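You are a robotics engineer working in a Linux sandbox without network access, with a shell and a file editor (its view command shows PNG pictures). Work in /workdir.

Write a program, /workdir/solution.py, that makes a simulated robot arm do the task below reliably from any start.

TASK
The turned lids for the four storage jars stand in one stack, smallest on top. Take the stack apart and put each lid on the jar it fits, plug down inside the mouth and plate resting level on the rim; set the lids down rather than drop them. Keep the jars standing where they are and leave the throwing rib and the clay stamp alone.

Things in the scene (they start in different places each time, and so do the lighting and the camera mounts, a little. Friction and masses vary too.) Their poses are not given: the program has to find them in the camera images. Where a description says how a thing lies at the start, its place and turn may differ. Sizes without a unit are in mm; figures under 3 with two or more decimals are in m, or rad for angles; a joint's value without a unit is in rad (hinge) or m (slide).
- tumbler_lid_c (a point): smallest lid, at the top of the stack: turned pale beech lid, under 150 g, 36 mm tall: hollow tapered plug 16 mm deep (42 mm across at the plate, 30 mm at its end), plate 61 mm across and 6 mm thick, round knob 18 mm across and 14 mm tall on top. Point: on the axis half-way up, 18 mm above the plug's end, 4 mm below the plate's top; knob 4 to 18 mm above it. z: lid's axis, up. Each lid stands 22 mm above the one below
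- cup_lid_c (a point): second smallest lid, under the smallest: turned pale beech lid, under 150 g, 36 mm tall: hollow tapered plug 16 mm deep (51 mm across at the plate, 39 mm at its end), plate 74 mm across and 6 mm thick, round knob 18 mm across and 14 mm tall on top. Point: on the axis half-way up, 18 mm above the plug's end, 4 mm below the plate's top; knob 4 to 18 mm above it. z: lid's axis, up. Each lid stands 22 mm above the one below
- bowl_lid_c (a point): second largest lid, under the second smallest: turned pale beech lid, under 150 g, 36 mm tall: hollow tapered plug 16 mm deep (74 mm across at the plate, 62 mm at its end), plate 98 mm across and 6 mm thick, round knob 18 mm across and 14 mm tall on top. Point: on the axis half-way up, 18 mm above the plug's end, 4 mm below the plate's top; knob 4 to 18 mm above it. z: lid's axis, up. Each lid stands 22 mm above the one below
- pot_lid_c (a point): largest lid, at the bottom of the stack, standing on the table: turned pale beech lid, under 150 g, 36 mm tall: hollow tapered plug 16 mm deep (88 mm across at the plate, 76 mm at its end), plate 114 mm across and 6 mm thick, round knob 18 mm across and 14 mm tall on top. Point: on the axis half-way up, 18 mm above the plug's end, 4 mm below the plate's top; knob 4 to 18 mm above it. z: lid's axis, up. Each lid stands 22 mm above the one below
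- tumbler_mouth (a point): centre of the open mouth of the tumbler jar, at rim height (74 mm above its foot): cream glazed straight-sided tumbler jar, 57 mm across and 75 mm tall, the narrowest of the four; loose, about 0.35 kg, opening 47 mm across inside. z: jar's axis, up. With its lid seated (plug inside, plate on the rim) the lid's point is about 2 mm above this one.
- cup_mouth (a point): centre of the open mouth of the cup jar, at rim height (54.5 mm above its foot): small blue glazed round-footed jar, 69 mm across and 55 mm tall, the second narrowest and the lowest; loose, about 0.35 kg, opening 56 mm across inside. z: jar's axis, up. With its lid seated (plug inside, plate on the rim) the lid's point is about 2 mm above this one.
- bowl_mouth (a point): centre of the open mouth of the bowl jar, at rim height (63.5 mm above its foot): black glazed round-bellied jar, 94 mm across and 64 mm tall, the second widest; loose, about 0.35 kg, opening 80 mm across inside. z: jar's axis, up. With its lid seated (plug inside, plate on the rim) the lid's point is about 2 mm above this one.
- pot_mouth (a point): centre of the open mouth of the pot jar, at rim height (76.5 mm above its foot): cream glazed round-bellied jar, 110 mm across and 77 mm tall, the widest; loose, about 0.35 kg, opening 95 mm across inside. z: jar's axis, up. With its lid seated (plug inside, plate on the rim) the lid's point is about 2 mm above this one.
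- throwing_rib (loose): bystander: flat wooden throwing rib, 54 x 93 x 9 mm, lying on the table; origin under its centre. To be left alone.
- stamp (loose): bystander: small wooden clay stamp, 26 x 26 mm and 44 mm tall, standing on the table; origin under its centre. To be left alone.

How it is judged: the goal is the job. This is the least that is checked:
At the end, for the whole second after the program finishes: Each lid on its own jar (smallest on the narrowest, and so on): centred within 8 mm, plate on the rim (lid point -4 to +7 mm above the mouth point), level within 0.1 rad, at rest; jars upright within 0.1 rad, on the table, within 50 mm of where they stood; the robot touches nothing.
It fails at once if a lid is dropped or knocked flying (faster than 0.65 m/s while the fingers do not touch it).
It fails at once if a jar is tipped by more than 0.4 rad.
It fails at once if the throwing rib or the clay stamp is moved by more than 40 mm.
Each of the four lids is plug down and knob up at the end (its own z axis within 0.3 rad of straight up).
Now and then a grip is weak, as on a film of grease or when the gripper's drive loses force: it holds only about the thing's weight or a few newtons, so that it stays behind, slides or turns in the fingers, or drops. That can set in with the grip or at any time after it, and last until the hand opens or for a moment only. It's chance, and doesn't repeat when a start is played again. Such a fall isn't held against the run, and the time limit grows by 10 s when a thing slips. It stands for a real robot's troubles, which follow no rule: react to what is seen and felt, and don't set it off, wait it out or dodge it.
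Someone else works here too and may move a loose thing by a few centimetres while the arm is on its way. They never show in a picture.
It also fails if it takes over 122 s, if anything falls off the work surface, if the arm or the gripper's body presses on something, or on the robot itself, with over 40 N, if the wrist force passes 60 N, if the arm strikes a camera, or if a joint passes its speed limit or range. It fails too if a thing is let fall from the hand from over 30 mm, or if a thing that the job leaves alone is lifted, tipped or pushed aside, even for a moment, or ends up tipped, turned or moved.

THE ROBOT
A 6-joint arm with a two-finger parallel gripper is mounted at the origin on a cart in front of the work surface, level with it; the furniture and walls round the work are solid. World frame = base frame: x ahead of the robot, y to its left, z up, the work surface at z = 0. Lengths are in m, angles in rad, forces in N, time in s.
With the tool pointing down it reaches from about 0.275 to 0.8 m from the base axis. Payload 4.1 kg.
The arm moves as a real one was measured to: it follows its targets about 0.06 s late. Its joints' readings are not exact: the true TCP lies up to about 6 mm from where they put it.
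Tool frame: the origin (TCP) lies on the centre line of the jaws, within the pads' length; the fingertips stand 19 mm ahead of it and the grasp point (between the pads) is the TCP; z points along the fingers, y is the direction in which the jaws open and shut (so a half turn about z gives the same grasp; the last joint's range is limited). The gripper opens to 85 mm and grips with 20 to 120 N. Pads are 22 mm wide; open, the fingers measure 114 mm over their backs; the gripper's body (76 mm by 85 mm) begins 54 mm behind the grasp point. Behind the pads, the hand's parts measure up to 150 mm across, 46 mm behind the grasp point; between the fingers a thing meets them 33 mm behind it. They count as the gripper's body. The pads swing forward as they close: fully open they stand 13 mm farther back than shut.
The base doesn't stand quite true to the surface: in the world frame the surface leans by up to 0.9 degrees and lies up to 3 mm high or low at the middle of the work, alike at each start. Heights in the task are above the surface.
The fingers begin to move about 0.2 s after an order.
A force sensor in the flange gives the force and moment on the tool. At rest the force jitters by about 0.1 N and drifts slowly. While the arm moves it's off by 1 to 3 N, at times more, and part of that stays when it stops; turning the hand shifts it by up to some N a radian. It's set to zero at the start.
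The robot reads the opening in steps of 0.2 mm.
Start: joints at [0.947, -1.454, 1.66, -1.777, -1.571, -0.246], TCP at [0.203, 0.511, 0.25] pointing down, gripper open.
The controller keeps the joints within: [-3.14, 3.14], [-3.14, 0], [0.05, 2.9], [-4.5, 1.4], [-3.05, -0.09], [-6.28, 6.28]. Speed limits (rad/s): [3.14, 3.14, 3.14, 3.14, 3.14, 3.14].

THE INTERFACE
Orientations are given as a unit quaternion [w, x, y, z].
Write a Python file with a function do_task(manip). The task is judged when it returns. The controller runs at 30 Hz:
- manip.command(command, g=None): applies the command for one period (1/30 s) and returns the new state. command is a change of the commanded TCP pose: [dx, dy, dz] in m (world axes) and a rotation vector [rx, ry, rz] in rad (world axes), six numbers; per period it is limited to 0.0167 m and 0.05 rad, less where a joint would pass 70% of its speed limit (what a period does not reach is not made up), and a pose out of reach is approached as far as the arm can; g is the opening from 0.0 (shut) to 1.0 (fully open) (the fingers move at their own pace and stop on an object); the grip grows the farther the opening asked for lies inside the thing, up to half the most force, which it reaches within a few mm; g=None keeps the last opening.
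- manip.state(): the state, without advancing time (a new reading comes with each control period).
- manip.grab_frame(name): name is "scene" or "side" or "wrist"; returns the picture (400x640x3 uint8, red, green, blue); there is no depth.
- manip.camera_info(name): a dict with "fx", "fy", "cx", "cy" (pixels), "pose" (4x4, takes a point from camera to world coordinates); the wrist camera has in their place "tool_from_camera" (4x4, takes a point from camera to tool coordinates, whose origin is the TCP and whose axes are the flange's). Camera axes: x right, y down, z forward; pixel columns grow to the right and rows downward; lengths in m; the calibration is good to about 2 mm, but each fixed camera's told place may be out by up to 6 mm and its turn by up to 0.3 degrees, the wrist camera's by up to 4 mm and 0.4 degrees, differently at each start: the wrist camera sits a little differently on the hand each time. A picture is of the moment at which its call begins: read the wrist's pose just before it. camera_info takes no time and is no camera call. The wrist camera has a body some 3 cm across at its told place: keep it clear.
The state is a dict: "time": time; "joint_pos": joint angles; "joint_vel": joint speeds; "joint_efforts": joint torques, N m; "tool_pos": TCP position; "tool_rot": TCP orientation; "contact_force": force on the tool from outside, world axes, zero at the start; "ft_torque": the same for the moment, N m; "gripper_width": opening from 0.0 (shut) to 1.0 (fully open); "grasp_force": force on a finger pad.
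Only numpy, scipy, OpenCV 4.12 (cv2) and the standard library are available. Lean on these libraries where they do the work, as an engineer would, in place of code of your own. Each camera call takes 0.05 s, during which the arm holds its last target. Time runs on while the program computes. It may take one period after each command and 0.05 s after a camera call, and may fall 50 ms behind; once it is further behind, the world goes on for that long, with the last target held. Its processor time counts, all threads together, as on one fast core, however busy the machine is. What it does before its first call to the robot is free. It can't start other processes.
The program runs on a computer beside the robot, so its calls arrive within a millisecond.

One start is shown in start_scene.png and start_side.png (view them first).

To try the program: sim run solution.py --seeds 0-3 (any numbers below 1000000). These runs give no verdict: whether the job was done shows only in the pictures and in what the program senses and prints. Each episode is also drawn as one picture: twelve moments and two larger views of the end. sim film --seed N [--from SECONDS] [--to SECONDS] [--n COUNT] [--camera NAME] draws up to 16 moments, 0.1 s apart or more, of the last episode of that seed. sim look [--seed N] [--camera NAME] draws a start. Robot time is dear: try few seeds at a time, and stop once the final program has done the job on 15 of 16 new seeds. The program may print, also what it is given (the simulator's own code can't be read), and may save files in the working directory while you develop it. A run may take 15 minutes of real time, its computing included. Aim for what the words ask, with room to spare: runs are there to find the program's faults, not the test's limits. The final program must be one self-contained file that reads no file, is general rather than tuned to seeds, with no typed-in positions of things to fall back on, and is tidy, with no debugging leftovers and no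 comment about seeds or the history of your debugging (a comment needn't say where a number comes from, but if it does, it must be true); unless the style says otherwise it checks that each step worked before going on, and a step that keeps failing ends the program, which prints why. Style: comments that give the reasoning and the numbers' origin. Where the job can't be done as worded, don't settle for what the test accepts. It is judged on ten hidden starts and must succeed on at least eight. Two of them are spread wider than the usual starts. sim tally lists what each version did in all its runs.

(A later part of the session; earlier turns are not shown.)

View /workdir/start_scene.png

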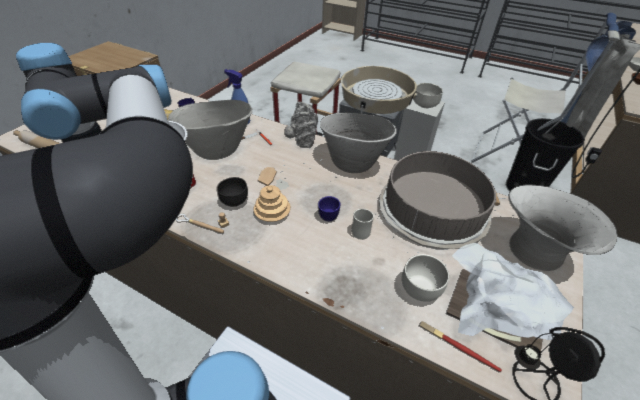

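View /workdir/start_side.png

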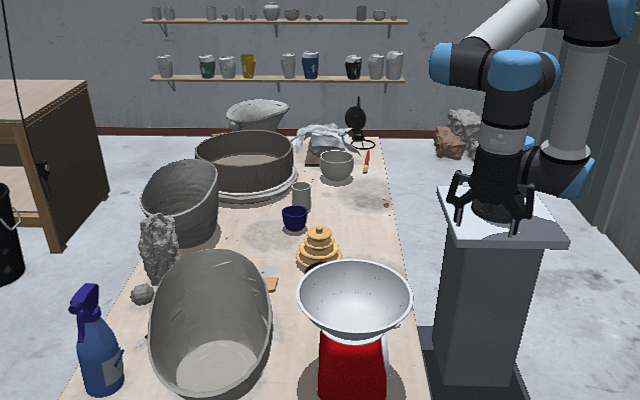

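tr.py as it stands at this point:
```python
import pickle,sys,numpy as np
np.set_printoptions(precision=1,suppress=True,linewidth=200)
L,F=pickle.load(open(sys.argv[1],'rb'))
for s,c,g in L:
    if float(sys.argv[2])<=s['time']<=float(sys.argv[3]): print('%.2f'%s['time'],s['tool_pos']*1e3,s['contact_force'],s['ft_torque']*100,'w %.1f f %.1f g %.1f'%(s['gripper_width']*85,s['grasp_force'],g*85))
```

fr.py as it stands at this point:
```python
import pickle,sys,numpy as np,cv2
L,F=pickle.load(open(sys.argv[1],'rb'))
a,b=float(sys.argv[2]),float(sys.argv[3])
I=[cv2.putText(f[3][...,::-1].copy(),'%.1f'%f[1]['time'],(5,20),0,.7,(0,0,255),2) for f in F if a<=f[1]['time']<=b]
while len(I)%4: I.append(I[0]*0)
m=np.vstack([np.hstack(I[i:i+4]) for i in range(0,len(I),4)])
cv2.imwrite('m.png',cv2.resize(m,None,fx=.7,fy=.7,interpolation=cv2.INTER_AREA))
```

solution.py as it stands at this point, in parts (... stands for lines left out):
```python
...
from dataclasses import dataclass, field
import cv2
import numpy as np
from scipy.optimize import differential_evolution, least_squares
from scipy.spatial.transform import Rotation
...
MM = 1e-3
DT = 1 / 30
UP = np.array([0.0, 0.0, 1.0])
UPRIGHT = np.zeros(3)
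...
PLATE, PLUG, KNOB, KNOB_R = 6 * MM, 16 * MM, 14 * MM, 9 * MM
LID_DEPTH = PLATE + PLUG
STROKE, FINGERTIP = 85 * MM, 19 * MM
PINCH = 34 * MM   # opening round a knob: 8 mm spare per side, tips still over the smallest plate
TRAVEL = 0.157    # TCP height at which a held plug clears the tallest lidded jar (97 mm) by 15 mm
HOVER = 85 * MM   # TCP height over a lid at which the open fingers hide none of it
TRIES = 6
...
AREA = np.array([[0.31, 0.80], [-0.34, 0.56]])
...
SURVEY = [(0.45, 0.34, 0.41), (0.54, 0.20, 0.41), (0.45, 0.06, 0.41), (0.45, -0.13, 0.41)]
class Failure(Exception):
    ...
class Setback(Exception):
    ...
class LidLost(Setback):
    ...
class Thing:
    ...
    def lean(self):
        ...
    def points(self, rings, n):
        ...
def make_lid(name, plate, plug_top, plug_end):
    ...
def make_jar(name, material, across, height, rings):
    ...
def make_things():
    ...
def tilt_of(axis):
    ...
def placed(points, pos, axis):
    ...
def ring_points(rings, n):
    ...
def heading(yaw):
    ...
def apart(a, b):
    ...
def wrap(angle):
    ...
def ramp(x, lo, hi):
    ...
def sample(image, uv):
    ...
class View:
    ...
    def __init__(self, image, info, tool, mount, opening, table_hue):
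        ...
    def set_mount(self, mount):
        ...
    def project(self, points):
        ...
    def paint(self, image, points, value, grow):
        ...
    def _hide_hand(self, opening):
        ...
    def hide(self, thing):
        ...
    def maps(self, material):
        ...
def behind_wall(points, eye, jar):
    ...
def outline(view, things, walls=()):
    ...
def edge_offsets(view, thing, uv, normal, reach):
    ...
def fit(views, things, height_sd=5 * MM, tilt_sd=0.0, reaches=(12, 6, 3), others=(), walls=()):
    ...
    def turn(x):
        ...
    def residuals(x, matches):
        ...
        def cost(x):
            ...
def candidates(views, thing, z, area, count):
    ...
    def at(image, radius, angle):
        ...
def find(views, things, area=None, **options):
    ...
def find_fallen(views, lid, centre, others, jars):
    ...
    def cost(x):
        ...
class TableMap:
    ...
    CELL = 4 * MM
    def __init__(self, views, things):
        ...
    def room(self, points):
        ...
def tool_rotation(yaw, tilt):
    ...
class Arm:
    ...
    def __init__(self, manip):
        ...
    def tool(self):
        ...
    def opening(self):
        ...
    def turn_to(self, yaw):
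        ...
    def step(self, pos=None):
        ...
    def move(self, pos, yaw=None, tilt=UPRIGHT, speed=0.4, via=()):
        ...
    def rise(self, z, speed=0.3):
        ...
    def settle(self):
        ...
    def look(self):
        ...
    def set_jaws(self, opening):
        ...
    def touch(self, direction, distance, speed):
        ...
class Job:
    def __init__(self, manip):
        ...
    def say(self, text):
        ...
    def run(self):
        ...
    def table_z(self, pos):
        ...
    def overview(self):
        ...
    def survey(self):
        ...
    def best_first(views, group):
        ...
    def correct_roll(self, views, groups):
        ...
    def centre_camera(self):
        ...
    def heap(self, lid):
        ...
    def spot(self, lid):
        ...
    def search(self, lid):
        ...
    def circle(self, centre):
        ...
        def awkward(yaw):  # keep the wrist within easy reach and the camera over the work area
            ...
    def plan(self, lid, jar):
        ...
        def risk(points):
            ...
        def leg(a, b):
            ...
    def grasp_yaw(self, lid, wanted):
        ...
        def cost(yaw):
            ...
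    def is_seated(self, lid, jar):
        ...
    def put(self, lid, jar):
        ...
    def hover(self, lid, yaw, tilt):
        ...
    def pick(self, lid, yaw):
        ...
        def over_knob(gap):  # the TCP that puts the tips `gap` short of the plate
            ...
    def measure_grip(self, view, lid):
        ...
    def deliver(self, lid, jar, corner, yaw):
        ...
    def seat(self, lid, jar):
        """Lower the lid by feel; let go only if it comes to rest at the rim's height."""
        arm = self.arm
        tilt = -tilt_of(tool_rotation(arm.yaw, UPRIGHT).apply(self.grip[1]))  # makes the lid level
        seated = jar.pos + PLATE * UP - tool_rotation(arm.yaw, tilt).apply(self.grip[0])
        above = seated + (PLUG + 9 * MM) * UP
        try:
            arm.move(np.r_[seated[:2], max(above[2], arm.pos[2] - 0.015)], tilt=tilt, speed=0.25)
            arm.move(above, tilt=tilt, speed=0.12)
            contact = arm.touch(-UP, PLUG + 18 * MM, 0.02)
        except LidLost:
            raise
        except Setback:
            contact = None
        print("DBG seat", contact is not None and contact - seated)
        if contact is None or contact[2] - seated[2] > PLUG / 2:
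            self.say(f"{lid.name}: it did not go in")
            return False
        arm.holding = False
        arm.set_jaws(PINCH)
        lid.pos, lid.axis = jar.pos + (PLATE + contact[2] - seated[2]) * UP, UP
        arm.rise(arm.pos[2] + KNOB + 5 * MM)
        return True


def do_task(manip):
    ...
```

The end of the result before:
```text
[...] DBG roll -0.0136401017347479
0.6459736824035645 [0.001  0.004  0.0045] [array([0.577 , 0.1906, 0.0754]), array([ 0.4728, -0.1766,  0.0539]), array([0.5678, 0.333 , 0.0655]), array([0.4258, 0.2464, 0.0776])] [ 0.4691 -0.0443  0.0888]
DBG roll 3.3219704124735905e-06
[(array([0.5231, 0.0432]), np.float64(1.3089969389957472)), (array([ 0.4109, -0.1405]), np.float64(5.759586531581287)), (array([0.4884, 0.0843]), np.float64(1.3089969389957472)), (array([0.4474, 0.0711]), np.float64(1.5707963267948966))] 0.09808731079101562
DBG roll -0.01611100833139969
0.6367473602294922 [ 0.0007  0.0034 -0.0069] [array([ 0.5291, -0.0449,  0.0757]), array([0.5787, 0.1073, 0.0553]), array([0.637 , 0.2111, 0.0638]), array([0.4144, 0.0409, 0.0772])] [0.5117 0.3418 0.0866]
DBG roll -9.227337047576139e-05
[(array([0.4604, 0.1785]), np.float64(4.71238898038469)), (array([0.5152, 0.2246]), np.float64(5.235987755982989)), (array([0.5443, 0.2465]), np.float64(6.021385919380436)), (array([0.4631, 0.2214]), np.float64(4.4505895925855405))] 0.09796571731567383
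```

```bash
cd /workdir; cat solution.py rec.py > dev.py; sim run dev.py --seeds 2-5
```

```text
seed 2: ran (53.03 s, 1.03 s of it while the program computed)
  peaks (forces smoothed over 0.04 s; joint_speed as a share of its limit): {'wrist_N': 9.15, 'joint_speed': 0.67}
  printed:
    DBG roll -0.010455337345002869
    DBG offset [ 0.0041 -0.0017] [[-0.0084 -0.9529 -0.3031  0.0808]
     [ 1.     -0.0093  0.0016  0.0006]
     [-0.0044 -0.3031  0.953  -0.1215]
     [ 0.      0.      0.      1.    ]] [-0.0011  0.0106 -0.0055]
    DBG seated? tumbler lid [-0.0305 -0.3343  0.0053] 0.0
    DBG look2 [-0.0002 -0.0002 -0.0003]
    DBG touch [ 0.0001 -0.0001  0.0219]
    DBG held (1.0, 35) [-0.0002 -0.001   0.0239] [-0.0353 -0.0152 -0.9993]
    DBG held [-0.0003 -0.0009  0.0239]
    DBG jar [0.0035 0.0041 0.0001] (0.84375, 54)
    DBG seat [ 0.    -0.     0.002]
    DBG seated? tumbler lid [ 0.0002 -0.0008 -0.0019] 0.019549308539796667
    [ 16.7 s] tumbler lid is seated
    DBG seated? cup lid [-0.0991 -0.4876  0.0026] 0.0
    DBG look2 [-0.0002 -0.0001 -0.0002]
    DBG touch [ 0.0001 -0.      0.0212]
    DBG held (1.0, 35) [-0.0008 -0.0009  0.0242] [-0.0328 -0.0103 -0.9994]
    DBG held [-0.0009 -0.0008  0.0241]
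    DBG jar [ 0.0041  0.0038 -0.0003] (0.7241379310344828, 42)
    DBG seat [-0.     -0.      0.0019]
    DBG seated? cup lid [0.0003 0.     0.0005] 0.022099558877831632
    [ 27.7 s] cup lid is seated
    DBG seated? bowl lid [-0.2181 -0.3191 -0.0295] 0.0
    DBG look2 [-0.0002  0.0002  0.0003]
    DBG touch [ 0.0001 -0.0001  0.0216]
    DBG held (1.0, 37) [-0.0002 -0.0011  0.0245] [-0.0235 -0.0258 -0.9994]
    DBG held [-0.0003 -0.0009  0.0245]
    DBG jar [0.003  0.0039 0.0006] (0.7608695652173914, 35)
    DBG seat [ 0.      0.     -0.0013]
    DBG seated? bowl lid [ 0.0003  0.     -0.0009] 0.019349159511698782
    [ 39.2 s] bowl lid is seated
    DBG seated? pot lid [-0.2159 -0.4691 -0.0639] 0.0
    DBG look2 [-0.     -0.0006  0.    ]
    DBG touch [-0.0001 -0.0001  0.0218]
    DBG held (0.9473684210526315, 36) [-0.0001 -0.001   0.0244] [ 0.0023 -0.015  -0.9999]
    DBG held [-0.0001 -0.0008  0.0243]
    DBG jar [0.0052 0.0009 0.0003] (0.6129032258064516, 19)
    DBG seat [ 0.0001 -0.      0.0015]
    DBG seated? pot lid [0.0001 0.0001 0.0013] 0.01784697936949547
    [ 51.3 s] pot lid is seated
    [ 51.7 s] all four lids are seated
    REC d/r_222955430.pkl
seed 3: ran (51.09 s, 1.12 s of it while the program computed)
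  peaks (forces smoothed over 0.04 s; joint_speed as a share of its limit): {'wrist_N': 14.34, 'joint_speed': 0.51}
  printed:
    DBG roll -0.013895740274582171
    DBG offset [ 0.0009 -0.0004] [[-0.0117 -0.9529 -0.3031  0.0776]
     [ 0.9999 -0.0128  0.0014  0.0019]
     [-0.0052 -0.3031  0.953  -0.1215]
     [ 0.      0.      0.      1.    ]] [0.0012 0.0004 0.0033]
    DBG seated? tumbler lid [-0.1059 -0.2352  0.005 ] 0.0
    DBG look2 [ 0.0003  0.     -0.0001]
    DBG touch [ 0.0001 -0.      0.0193]
    DBG held (1.0, 36) [-0.0007 -0.0004  0.022 ] [-0.0318  0.0078 -0.9995]
    DBG held [-0.0011 -0.0004  0.0233]
    DBG jar [0.0022 0.001  0.0001] (0.796875, 51)
    DBG seat [ 0.0001 -0.     -0.0032]
    DBG seated? tumbler lid [ 0.0028 -0.0008 -0.0005] 0.023666463452014133
    [ 16.8 s] tumbler lid is seated
    DBG seated? cup lid [-0.0012  0.1333  0.0037] 0.0
    DBG look2 [ 0.0003 -0.     -0.0004]
    DBG touch [ 0.0001 -0.      0.0196]
    DBG held (1.0, 34) [ 0.0001 -0.0004  0.0221] [-0.0149 -0.0152 -0.9998]
    DBG held [ 0.     -0.0004  0.0222]
    DBG jar [ 0.0016 -0.001  -0.0006] (0.7068965517241379, 41)
    DBG seat [ 0.0001 -0.     -0.0007]
    DBG seated? cup lid [-0.0001  0.0002 -0.0013] 0.016976289753832686
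    [ 27.1 s] cup lid is seated
    DBG seated? bowl lid [-0.096  -0.3771 -0.0292] 0.0
    DBG look2 [ 0.0001 -0.     -0.    ]
    DBG touch [ 0.0001 -0.      0.0198]
    DBG held (0.9722222222222222, 35) [ 0.0004 -0.0002  0.0218] [-0.0224 -0.0186 -0.9996]
    DBG held [ 0.0003 -0.0002  0.0219]
    DBG jar [0.0012 0.0011 0.0004] (0.825, 33)
    DBG seat [-0.     -0.     -0.0008]
    DBG seated? bowl lid [-0.0003 -0.0003 -0.0023] 0.013711050468498335
    [ 38.6 s] bowl lid is seated
    DBG seated? pot lid [ 0.0461 -0.2899 -0.0639] 0.0
    DBG look2 [0.0001 0.     0.    ]
    DBG touch [-0.     -0.      0.0196]
    DBG held (1.0, 37) [ 0.     -0.0002  0.0226] [-0.0017 -0.0115 -0.9999]
    DBG held [ 0.     -0.0001  0.0227]
    DBG jar [ 0.0017 -0.0001 -0.0005] (0.7931034482758621, 23)
    DBG seat [ 0.0001 -0.     -0.0019]
    DBG seated? pot lid [-0.0001 -0.     -0.0013] 0.014557479083572276
    [ 49.4 s] pot lid is seated
    [ 49.8 s] all four lids are seated
    REC d/r_222953468.pkl
seed 4: ran (66.73 s, 1.62 s of it while the program computed)
  peaks (forces smoothed over 0.04 s; joint_speed as a share of its limit): {'wrist_N': 10.05, 'joint_speed': 0.67}
  printed:
    DBG roll -0.017587500042792484
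    DBG offset [ 0.0008 -0.0004] [[-0.0153 -0.9528 -0.3031  0.0775]
     [ 0.9999 -0.0164  0.0012  0.0019]
     [-0.0062 -0.3031  0.953  -0.1215]
     [ 0.      0.      0.      1.    ]] [-0.0025  0.0006 -0.001 ]
    DBG seated? tumbler lid [0.0894 0.2621 0.0065] 0.0
    DBG look2 [0.0005 0.0002 0.0002]
    DBG touch [0.0001 0.     0.0244]
    DBG held (1.0, 34) [-0.0004 -0.0006  0.026 ] [-0.0392  0.0099 -0.9992]
    DBG held [-0.0005 -0.0006  0.0259]
    DBG jar [ 0.0015  0.0015 -0.0002] (0.90625, 58)
    DBG seat [ 0.      0.     -0.0013]
    DBG seated? tumbler lid [-0.0007 -0.0002 -0.0031] 0.023665604637782767
    [ 17.6 s] tumbler lid is seated
    DBG seated? cup lid [0.0985 0.1406 0.0042] 0.0
    DBG look2 [ 0.0002 -0.0002 -0.0003]
    DBG touch [0.0001 0.     0.0242]
    DBG held (0.8333333333333334, 30) [-0.0003 -0.0006  0.0267] [-0.022   0.0317 -0.9993]
    DBG held [-0.0006 -0.0006  0.0278]
    DBG jar [ 0.0001  0.0022 -0.0004] (0.734375, 47)
    DBG seat [ 0.0001  0.     -0.0026]
    DBG seated? cup lid [-0.0001  0.0004 -0.0036] 0.014757913671886457
    [ 27.3 s] cup lid is seated
    DBG seated? bowl lid [-0.0413  0.1897 -0.0263] 0.0
    DBG look2 [0.0002 0.     0.0001]
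    DBG touch [0.0001 0.     0.0247]
    DBG held (0.8918918918918919, 33) [ 0.0001 -0.0005  0.0267] [-0.0158 -0.0037 -0.9999]
    DBG held [ 0.0001 -0.0006  0.0272]
    DBG jar [0.0016 0.0014 0.0007] (0.875, 35)
    DBG seat [ 0.0001 -0.     -0.002 ]
    DBG seated? bowl lid [-0.0004  0.     -0.0023] 0.019273197504405194
    [ 37.3 s] bowl lid is seated
    DBG seated? pot lid [ 0.1901  0.4595 -0.0616] 0.0
    DBG look2 [ 0.0006 -0.0001  0.0001]
    DBG touch [ 0.0001 -0.      0.025 ]
    [ 42.3 s] pot lid: it slipped from the fingers
    [ 50.1 s] pot lid found, leaning 0.03 rad
    DBG found [0.6046 0.2936 0.0222] [0.0156 0.0246 0.9996] []
    DBG seated? pot lid [ 0.1879  0.46   -0.058 ] 0.029097021342067857
    DBG look2 [ 0.0004 -0.0001  0.0001]
    DBG touch [ 0.     -0.0001  0.025 ]
    DBG held (1.0, 36) [-0.0001 -0.0005  0.0272] [ 0.0007  0.0159 -0.9999]
    DBG held [-0.0001 -0.0007  0.0273]
    DBG jar [ 0.0009 -0.0008 -0.0003] (0.8214285714285714, 23)
    DBG seat [-0.     -0.     -0.0041]
    DBG seated? pot lid [-0.0002  0.0018 -0.0055] 0.0049843970531921545
    [ 61.5 s] pot lid is seated
    DBG seated? tumbler lid [ 0.      0.     -0.0031] 0.023665604637782767
    DBG seated? tumbler lid [ 0.0003  0.0007 -0.0053] 0.029004041951533523
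    [ 62.6 s] tumbler lid is seated
    DBG seated? cup lid [ 0.      0.     -0.0036] 0.014757913671886457
    DBG seated? cup lid [-0.0001 -0.0003 -0.0035] 0.02174678322034776
    [ 63.7 s] cup lid is seated
    DBG seated? bowl lid [ 0.      0.     -0.0023] 0.019273197504405194
    DBG seated? bowl lid [-0.0001 -0.0004 -0.0025] 0.03419307318819079
    [ 65.0 s] bowl lid is seated
    [ 65.4 s] all four lids are seated
    REC d/r_223008587.pkl
seed 5: ran (52.52 s, 1.25 s of it while the program computed)
  peaks (forces smoothed over 0.04 s; joint_speed as a share of its limit): {'wrist_N': 13.62, 'joint_speed': 0.61}
  printed:
    DBG roll -0.010094834468901834
    DBG offset [-0.0018 -0.0018] [[-0.008  -0.9529 -0.3031  0.0749]
     [ 1.     -0.009   0.0017  0.0006]
     [-0.0043 -0.3031  0.953  -0.1215]
     [ 0.      0.      0.      1.    ]] [-0.0014  0.0016  0.0018]
    DBG seated? tumbler lid [ 0.0581 -0.1191  0.0079] 0.0
    DBG look2 [ 0.0003  0.0002 -0.    ]
    DBG touch [0.0001 0.     0.0218]
    DBG held (1.0, 34) [-0.0026 -0.0008  0.0256] [-0.0358 -0.0391 -0.9986]
    DBG held [-0.0031 -0.0008  0.0272]
    DBG jar [-0.0019  0.0039 -0.0001] (0.734375, 47)
    DBG seat [ 0.      0.     -0.0027]
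    DBG seated? tumbler lid [ 0.0005  0.0003 -0.0018] 0.027073117083897882
    [ 16.9 s] tumbler lid is seated
    DBG seated? cup lid [0.0845 0.2982 0.006 ] 0.0
    DBG look2 [ 0.0005 -0.0001  0.    ]
    DBG touch [ 0.0001 -0.      0.023 ]
    DBG held (1.0, 34) [ 0.     -0.0007  0.0252] [-0.0266 -0.0171 -0.9995]
    DBG held [-0.0001 -0.0007  0.0258]
    DBG jar [-0.0014  0.0017 -0.0004] (0.734375, 47)
    DBG seat [ 0.     -0.     -0.0014]
    DBG seated? cup lid [-0.0006 -0.0001 -0.0021] 0.03427447113827698
    [ 28.3 s] cup lid is seated
    DBG seated? bowl lid [ 0.0968  0.4169 -0.0258] 0.0
    DBG look2 [ 0.0004  0.0003 -0.    ]
    DBG touch [0.0001 0.     0.0224]
    DBG held (1.0, 36) [-0.0011 -0.0007  0.0258] [-0.0055 -0.008  -1.    ]
    DBG held [-0.0012 -0.0006  0.0259]
    DBG jar [-0.0018  0.0023 -0.0003] (0.925, 37)
    DBG seat [-0.      0.     -0.0021]
    DBG seated? bowl lid [-0.0004 -0.0001 -0.0025] 0.005754325039947002
    [ 40.0 s] bowl lid is seated
    DBG seated? pot lid [ 0.1326  0.0744 -0.0605] 0.0
    DBG look2 [ 0.0004 -0.0003  0.0001]
    DBG touch [ 0.     -0.0001  0.0232]
    DBG held (1.0, 37) [-0.0003 -0.0007  0.0257] [ 0.0077 -0.0019 -1.    ]
    DBG held [-0.0003 -0.0006  0.0256]
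    DBG jar [-0.0032  0.0028 -0.0001] (0.7142857142857143, 20)
    DBG seat [ 0.0001 -0.     -0.0026]
    DBG seated? pot lid [-0.0001  0.0003 -0.0029] 0.0129514151141013
    [ 50.8 s] pot lid is seated
    [ 51.2 s] all four lids are seated
    REC d/r_222955367.pkl
seed 2 drawn, picture: /workdir/pics/film_11_2.png
seed 3 drawn, picture: /workdir/pics/film_11_3.png
seed 4 drawn, picture: /workdir/pics/film_11_4.png
seed 5 drawn, picture: /workdir/pics/film_11_5.png
4 run
```

View /workdir/pics/film_11_4.png

```bash
cd /workdir; python3 tr.py d/r_223008587.pkl 41.5 42.4; python3 fr.py d/r_223008587.pkl 41 62; cat > ins.py <<'E'
import pickle,sys,numpy as np
np.set_printoptions(precision=1,suppress=True,linewidth=200)
for f in sys.argv[1:]:
  L,F=pickle.load(open(f,'rb'))
  for i in range(60,len(L)):
    if L[i][2]>0 and L[i-1][2]==0 and L[i][0]['grasp_force']>5:
        f0=np.mean([L[k][0]['contact_force'] for k in range(i-42,i-36)],0)
        print(f,'%.1f'%L[i][0]['time'],'lat',np.array([np.linalg.norm((L[k][0]['contact_force']-f0)[:2]) for k in range(i-26,i,2)]),'z',np.array([(L[k][0]['contact_force']-f0)[2] for k in range(i-12,i,2)]))
E
python3 ins.py d/r_22295* d/r_223008587.pkl
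```

View /workdir/m.png

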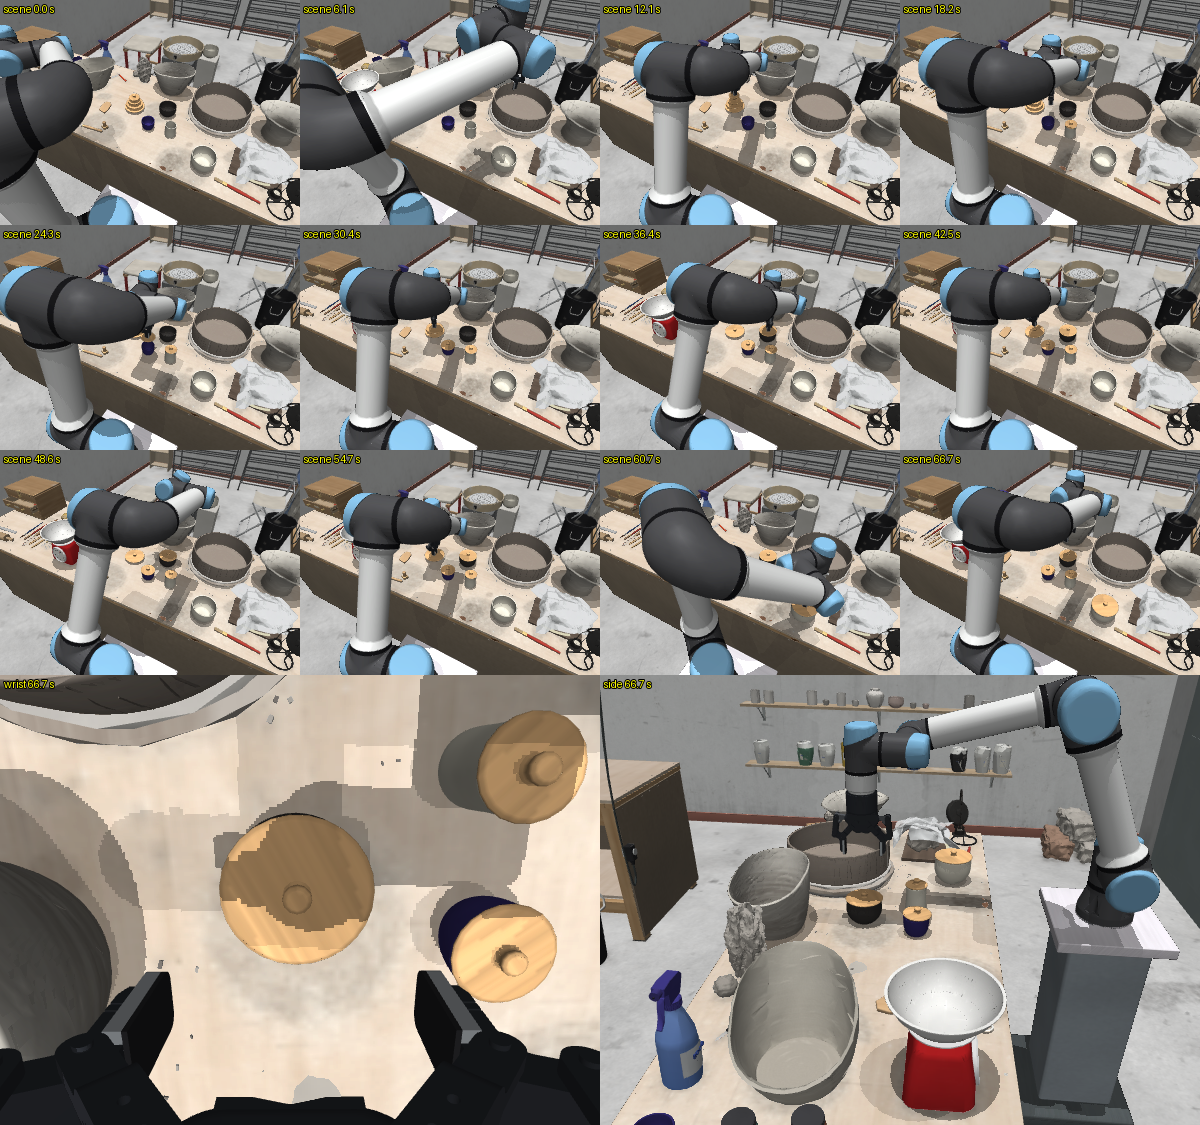

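```text
41.52 [606.9 292.8  45.5] [5.  4.4 0.3] [ 14.4 -15.6  -7.3] w 34.1 f 0.0 g 34.0
41.55 [606.9 292.8  46. ] [4.9 4.6 0.4] [ 14.3 -14.8  -7.7] w 34.1 f 0.0 g 0.0
41.58 [607.  292.8  46.2] [4.6 4.6 0.1] [ 14.8 -13.5  -6. ] w 34.1 f 0.0 g 0.0
41.62 [606.9 292.8  46.2] [ 4.8  4.5 -0. ] [ 13.4 -14.5  -7.2] w 34.1 f 0.0 g 0.0
41.65 [606.9 292.7  46.2] [4.8 4.6 0.1] [ 15.  -15.6  -7. ] w 34.1 f 0.0 g 0.0
41.68 [606.9 292.7  46.1] [4.7 4.4 0.1] [ 14.5 -13.4  -7.9] w 34.1 f 0.0 g 0.0
41.72 [606.9 292.7  46.1] [ 4.9  4.4 -0.1] [ 14.2 -12.5  -7.9] w 34.1 f 0.0 g 0.0
41.75 [606.9 292.7  46.1] [ 4.7  4.3 -0.1] [ 15.1 -16.2  -8. ] w 30.5 f 0.0 g 0.0
41.78 [606.9 292.7  46.1] [ 5.   4.3 -0. ] [ 13.8 -15.   -7.6] w 25.6 f 0.0 g 0.0
41.82 [606.9 292.8  46.1] [ 5.1  4.5 -0.4] [ 13.3 -15.2  -6.6] w 20.8 f 0.0 g 0.0
41.85 [606.9 292.7  46.1] [4.2 4.5 4.3] [ 6.7  5.6 -8.8] w 16.1 f 35.5 g 0.0
41.88 [607.  292.7  46.3] [4.9 4.3 1.8] [ 17.1 -28.8  -7.4] w 14.9 f 58.5 g 0.0
41.92 [607.  292.8  46.3] [5.  4.4 1.5] [ 13.9 -28.3  -7. ] w 14.9 f 58.5 g 0.0
41.95 [607.  292.8  46.3] [5.2 4.3 1.4] [ 16.1 -28.6  -7.4] w 14.9 f 58.5 g 0.0
41.98 [607.  292.7  46.4] [5.  4.6 0.4] [ 15.1 -26.6  -6.6] w 14.9 f 58.5 g 0.0
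42.02 [606.9 292.7  46.5] [ 4.6  4.4 -1.5] [ 14.  -16.4  -8.3] w 14.9 f 58.5 g 0.0
42.05 [606.7 292.7  47.2] [ 4.4  4.4 -2.1] [ 14.7 -12.4  -7.6] w 14.9 f 58.5 g 0.0
42.08 [606.6 292.7  48.7] [ 4.5  4.5 -2.6] [ 13.7 -14.2  -7.8] w 15.9 f 31.0 g 0.0
42.12 [606.6 292.7  51.1] [ 4.6  3.9 -2.2] [ 13.6 -15.   -7. ] w 17.0 f 11.0 g 0.0
42.15 [606.6 292.6  54.4] [ 4.6  3.9 -2.5] [ 15.5 -15.7  -4.6] w 17.2 f 9.5 g 0.0
42.18 [606.6 292.7  58.6] [ 4.7  3.9 -1.7] [ 14.7 -14.2  -7.5] w 17.2 f 7.1 g 0.0
42.22 [606.7 292.7  63.3] [ 4.6  4.6 -0.5] [ 15.9 -14.4  -8.7] w 17.0 f 0.0 g 0.0
42.25 [606.8 292.7  68.3] [4.9 4.1 0. ] [ 16.1 -13.9  -7.8] w 12.0 f 0.0 g 0.0
42.28 [606.8 292.7  73.4] [4.5 3.5 0.5] [ 15.8 -13.7  -6.9] w 6.7 f 0.0 g 0.0
42.32 [607.  292.8  78.1] [4.8 4.7 2.9] [ 11.  -13.5  -7.5] w 1.5 f 0.0 g 34.0
42.35 [607.4 292.9  80.8] [4.5 4.8 2.6] [ 16.2 -17.   -5.4] w 0.2 f 0.0 g 34.0
42.38 [607.3 292.9  81.5] [4.3 4.6 0.8] [ 13.4 -14.3  -8.1] w 0.0 f 0.0 g 34.0
d/r_222953468.pkl 15.8 lat [0.3 0.3 0.7 0.5 0.2 0.3 0.4 0.1 0.1 0.2 0.4 0.2 2.3] z [ 0.2  0.  -0.2 -0.   2.1 11.5]
d/r_222953468.pkl 26.1 lat [0.5 0.1 0.4 0.2 0.3 0.4 0.4 0.5 0.2 0.2 0.2 0.5 1.1] z [ 0.1  0.3  0.2  0.3 -0.6  4.3]
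d/r_222953468.pkl 37.6 lat [0.5 0.2 0.5 0.7 0.5 0.4 0.8 0.3 0.2 0.2 0.5 0.9 1.3] z [-0.2  0.1  0.5  0.1  0.   5.3]
d/r_222953468.pkl 48.3 lat [0.2 0.3 0.4 0.4 0.1 0.2 0.4 0.5 0.3 0.5 0.3 0.5 4.8] z [-0.  -0.4 -0.1  0.1  0.  16.6]
d/r_222955367.pkl 15.9 lat [0.2 0.2 0.7 0.3 0.2 0.4 0.4 0.3 0.4 0.6 0.2 0.3 0.8] z [-0.2 -0.5 -0.  -0.3 -0.3  7.7]
d/r_222955367.pkl 27.2 lat [0.4 0.5 0.6 0.6 0.4 0.1 0.6 0.5 0.6 0.2 0.7 0.2 0.1] z [-0.3 -0.1 -0.3 -0.6 -0.   2.1]
d/r_222955367.pkl 39.0 lat [0.4 0.5 0.3 0.2 0.1 0.4 0.4 0.7 0.2 0.2 0.2 0.5 1. ] z [ 0.  -0.2 -0.  -0.  -0.   3.5]
d/r_222955367.pkl 49.8 lat [0.1 0.4 0.4 0.6 0.7 0.7 0.2 0.1 0.3 0.3 0.2 0.5 3.7] z [ 0.   0.4  0.2 -0.1 -0.  16.3]
d/r_222955430.pkl 15.6 lat [0.1 0.5 0.3 0.4 0.5 0.9 0.5 0.3 0.  0.2 0.3 0.3 1.4] z [0.7 0.6 0.8 0.9 0.9 7. ]
d/r_222955430.pkl 26.7 lat [0.  0.5 0.4 0.4 0.5 0.3 0.1 0.2 0.2 0.1 0.1 0.5 1. ] z [0.2 0.4 0.5 0.6 0.4 3.8]
d/r_222955430.pkl 38.1 lat [0.3 0.8 0.7 0.2 0.5 0.2 0.2 0.2 0.1 0.2 0.6 0.2 3.1] z [-0.3 -0.   0.2  0.4  0.1 10.6]
d/r_222955430.pkl 50.3 lat [0.5 0.5 0.5 0.2 0.2 0.2 0.2 0.2 0.6 0.6 0.5 0.3 3.2] z [ 0.5  0.3  0.3 -0.2  0.  11.4]
d/r_223008587.pkl 16.5 lat [0.3 0.4 0.7 0.1 0.3 0.3 0.6 0.6 1.2 0.5 0.5 0.6 0.3] z [-0.1 -0.1 -0.3 -0.3  0.1  3.4]
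d/r_223008587.pkl 26.3 lat [0.2 0.3 0.4 0.5 0.4 0.3 0.4 0.3 0.7 0.6 0.6 0.2 0.3] z [ 0.2  0.6 -0.2  0.2 -0.1  5.4]
d/r_223008587.pkl 36.3 lat [0.3 0.4 0.1 0.3 0.2 0.4 0.4 0.2 0.3 0.4 0.5 0.4 2.6] z [-0.2  0.  -0.1 -0.1 -0.1 10.6]
d/r_223008587.pkl 60.5 lat [0.5 0.5 0.3 0.5 0.3 0.2 0.5 0.4 0.3 0.1 0.2 0.1 3. ] z [-0.1 -0.1  0.  -0.1 -0.1 10.6]
```

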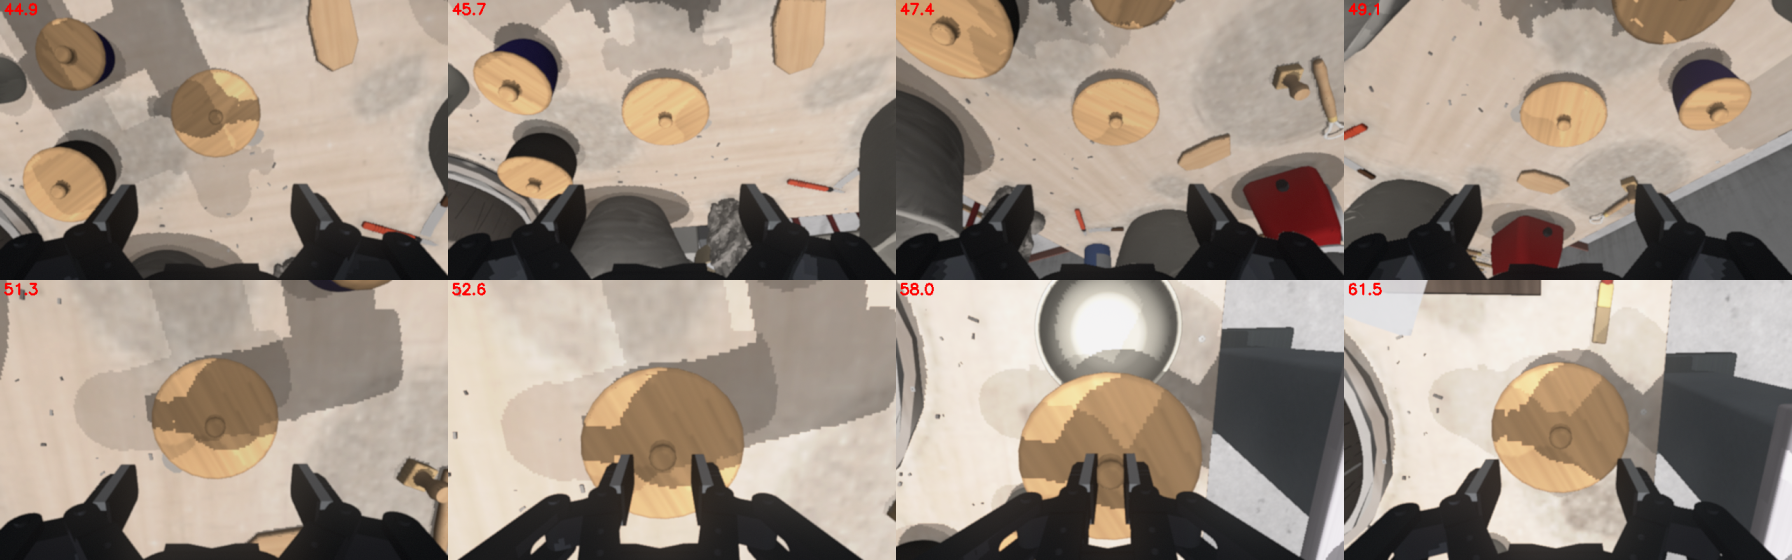

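```bash
cd /workdir; python3 - <<'E'
s=open('solution.py').read()
s=s.replace("""        lid.pos, lid.axis = jar.pos + (PLATE + contact[2] - seated[2]) * UP, UP
""","""        jar.pos = jar.pos + (contact[2] - seated[2]) * UP  # the felt height is better than the seen one
        lid.pos, lid.axis = jar.pos + PLATE * UP, UP
""").replace("PLUG + 18 * MM, 0.02)","PLUG + 20 * MM, 0.02)")
open('solution.py','w').write(s)
E
cat solution.py rec.py > dev.py; sim run dev.py --seeds 10-17 > o1.txt; grep -v DBG o1.txt | grep -v '^ *\[ *[-0-9. ]*\]' | grep -v "is seated"
```

```text
seed 10: ran (52.01 s, 1.04 s of it while the program computed)
  peaks (forces smoothed over 0.04 s; joint_speed as a share of its limit): {'wrist_N': 7.78, 'joint_speed': 0.47}
  printed:
    [ 50.7 s] all four lids are seated
    REC d/r_223136287.pkl
seed 11: ran (76.08 s, 1.64 s of it while the program computed)
  peaks (forces smoothed over 0.04 s; joint_speed as a share of its limit): {'wrist_N': 13.41, 'joint_speed': 0.7}
  printed:
    [ 21.4 s] cup lid: it slipped from the fingers
    [ 28.9 s] cup lid found, leaning 0.04 rad
    [ 61.4 s] pot lid: it did not go in
    [ 63.9 s] pot lid: it did not go in
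    [ 66.5 s] pot lid: it did not go in
    [ 69.0 s] pot lid: it did not go in
    [ 71.6 s] pot lid: it did not go in
    [ 74.2 s] pot lid: it did not go in
    [ 74.8 s] stopping: cannot get the pot lid into its jar
    REC d/r_223222796.pkl
seed 12: ran (54.93 s, 1.17 s of it while the program computed)
  peaks (forces smoothed over 0.04 s; joint_speed as a share of its limit): {'wrist_N': 11.76, 'joint_speed': 0.59}
  printed:
    [ 53.6 s] all four lids are seated
    REC d/r_223140973.pkl
seed 13: ran (50.56 s, 1.06 s of it while the program computed)
  peaks (forces smoothed over 0.04 s; joint_speed as a share of its limit): {'wrist_N': 11.13, 'joint_speed': 0.68}
  printed:
    [ 49.3 s] all four lids are seated
    REC d/r_223135745.pkl
seed 14: ran (50.67 s, 1.13 s of it while the program computed)
  peaks (forces smoothed over 0.04 s; joint_speed as a share of its limit): {'wrist_N': 8.63, 'joint_speed': 0.49}
  printed:
    [ 49.4 s] all four lids are seated
    REC d/r_223237570.pkl
seed 15: ran (51.37 s, 1.23 s of it while the program computed)
  peaks (forces smoothed over 0.04 s; joint_speed as a share of its limit): {'wrist_N': 10.74, 'joint_speed': 0.59}
  printed:
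    [ 50.1 s] all four lids are seated
    REC d/r_223251741.pkl
seed 16: ran (51.53 s, 1.03 s of it while the program computed)
  peaks (forces smoothed over 0.04 s; joint_speed as a share of its limit): {'wrist_N': 12.86, 'joint_speed': 0.44}
  printed:
    [ 50.2 s] all four lids are seated
    REC d/r_223244599.pkl
seed 17: ran (51.56 s, 1.02 s of it while the program computed)
  peaks (forces smoothed over 0.04 s; joint_speed as a share of its limit): {'wrist_N': 14.14, 'joint_speed': 0.59}
  printed:
    [ 50.3 s] all four lids are seated
    REC d/r_223319117.pkl
seed 10 drawn, picture: /workdir/pics/film_19_10.png
seed 11 drawn, picture: /workdir/pics/film_19_11.png
seed 12 drawn, picture: /workdir/pics/film_19_12.png
seed 13 drawn, picture: /workdir/pics/film_19_13.png
seed 14 drawn, picture: /workdir/pics/film_19_14.png
seed 15 drawn, picture: /workdir/pics/film_19_15.png
seed 16 drawn, picture: /workdir/pics/film_19_16.png
seed 17 drawn, picture: /workdir/pics/film_19_17.png
8 run
```

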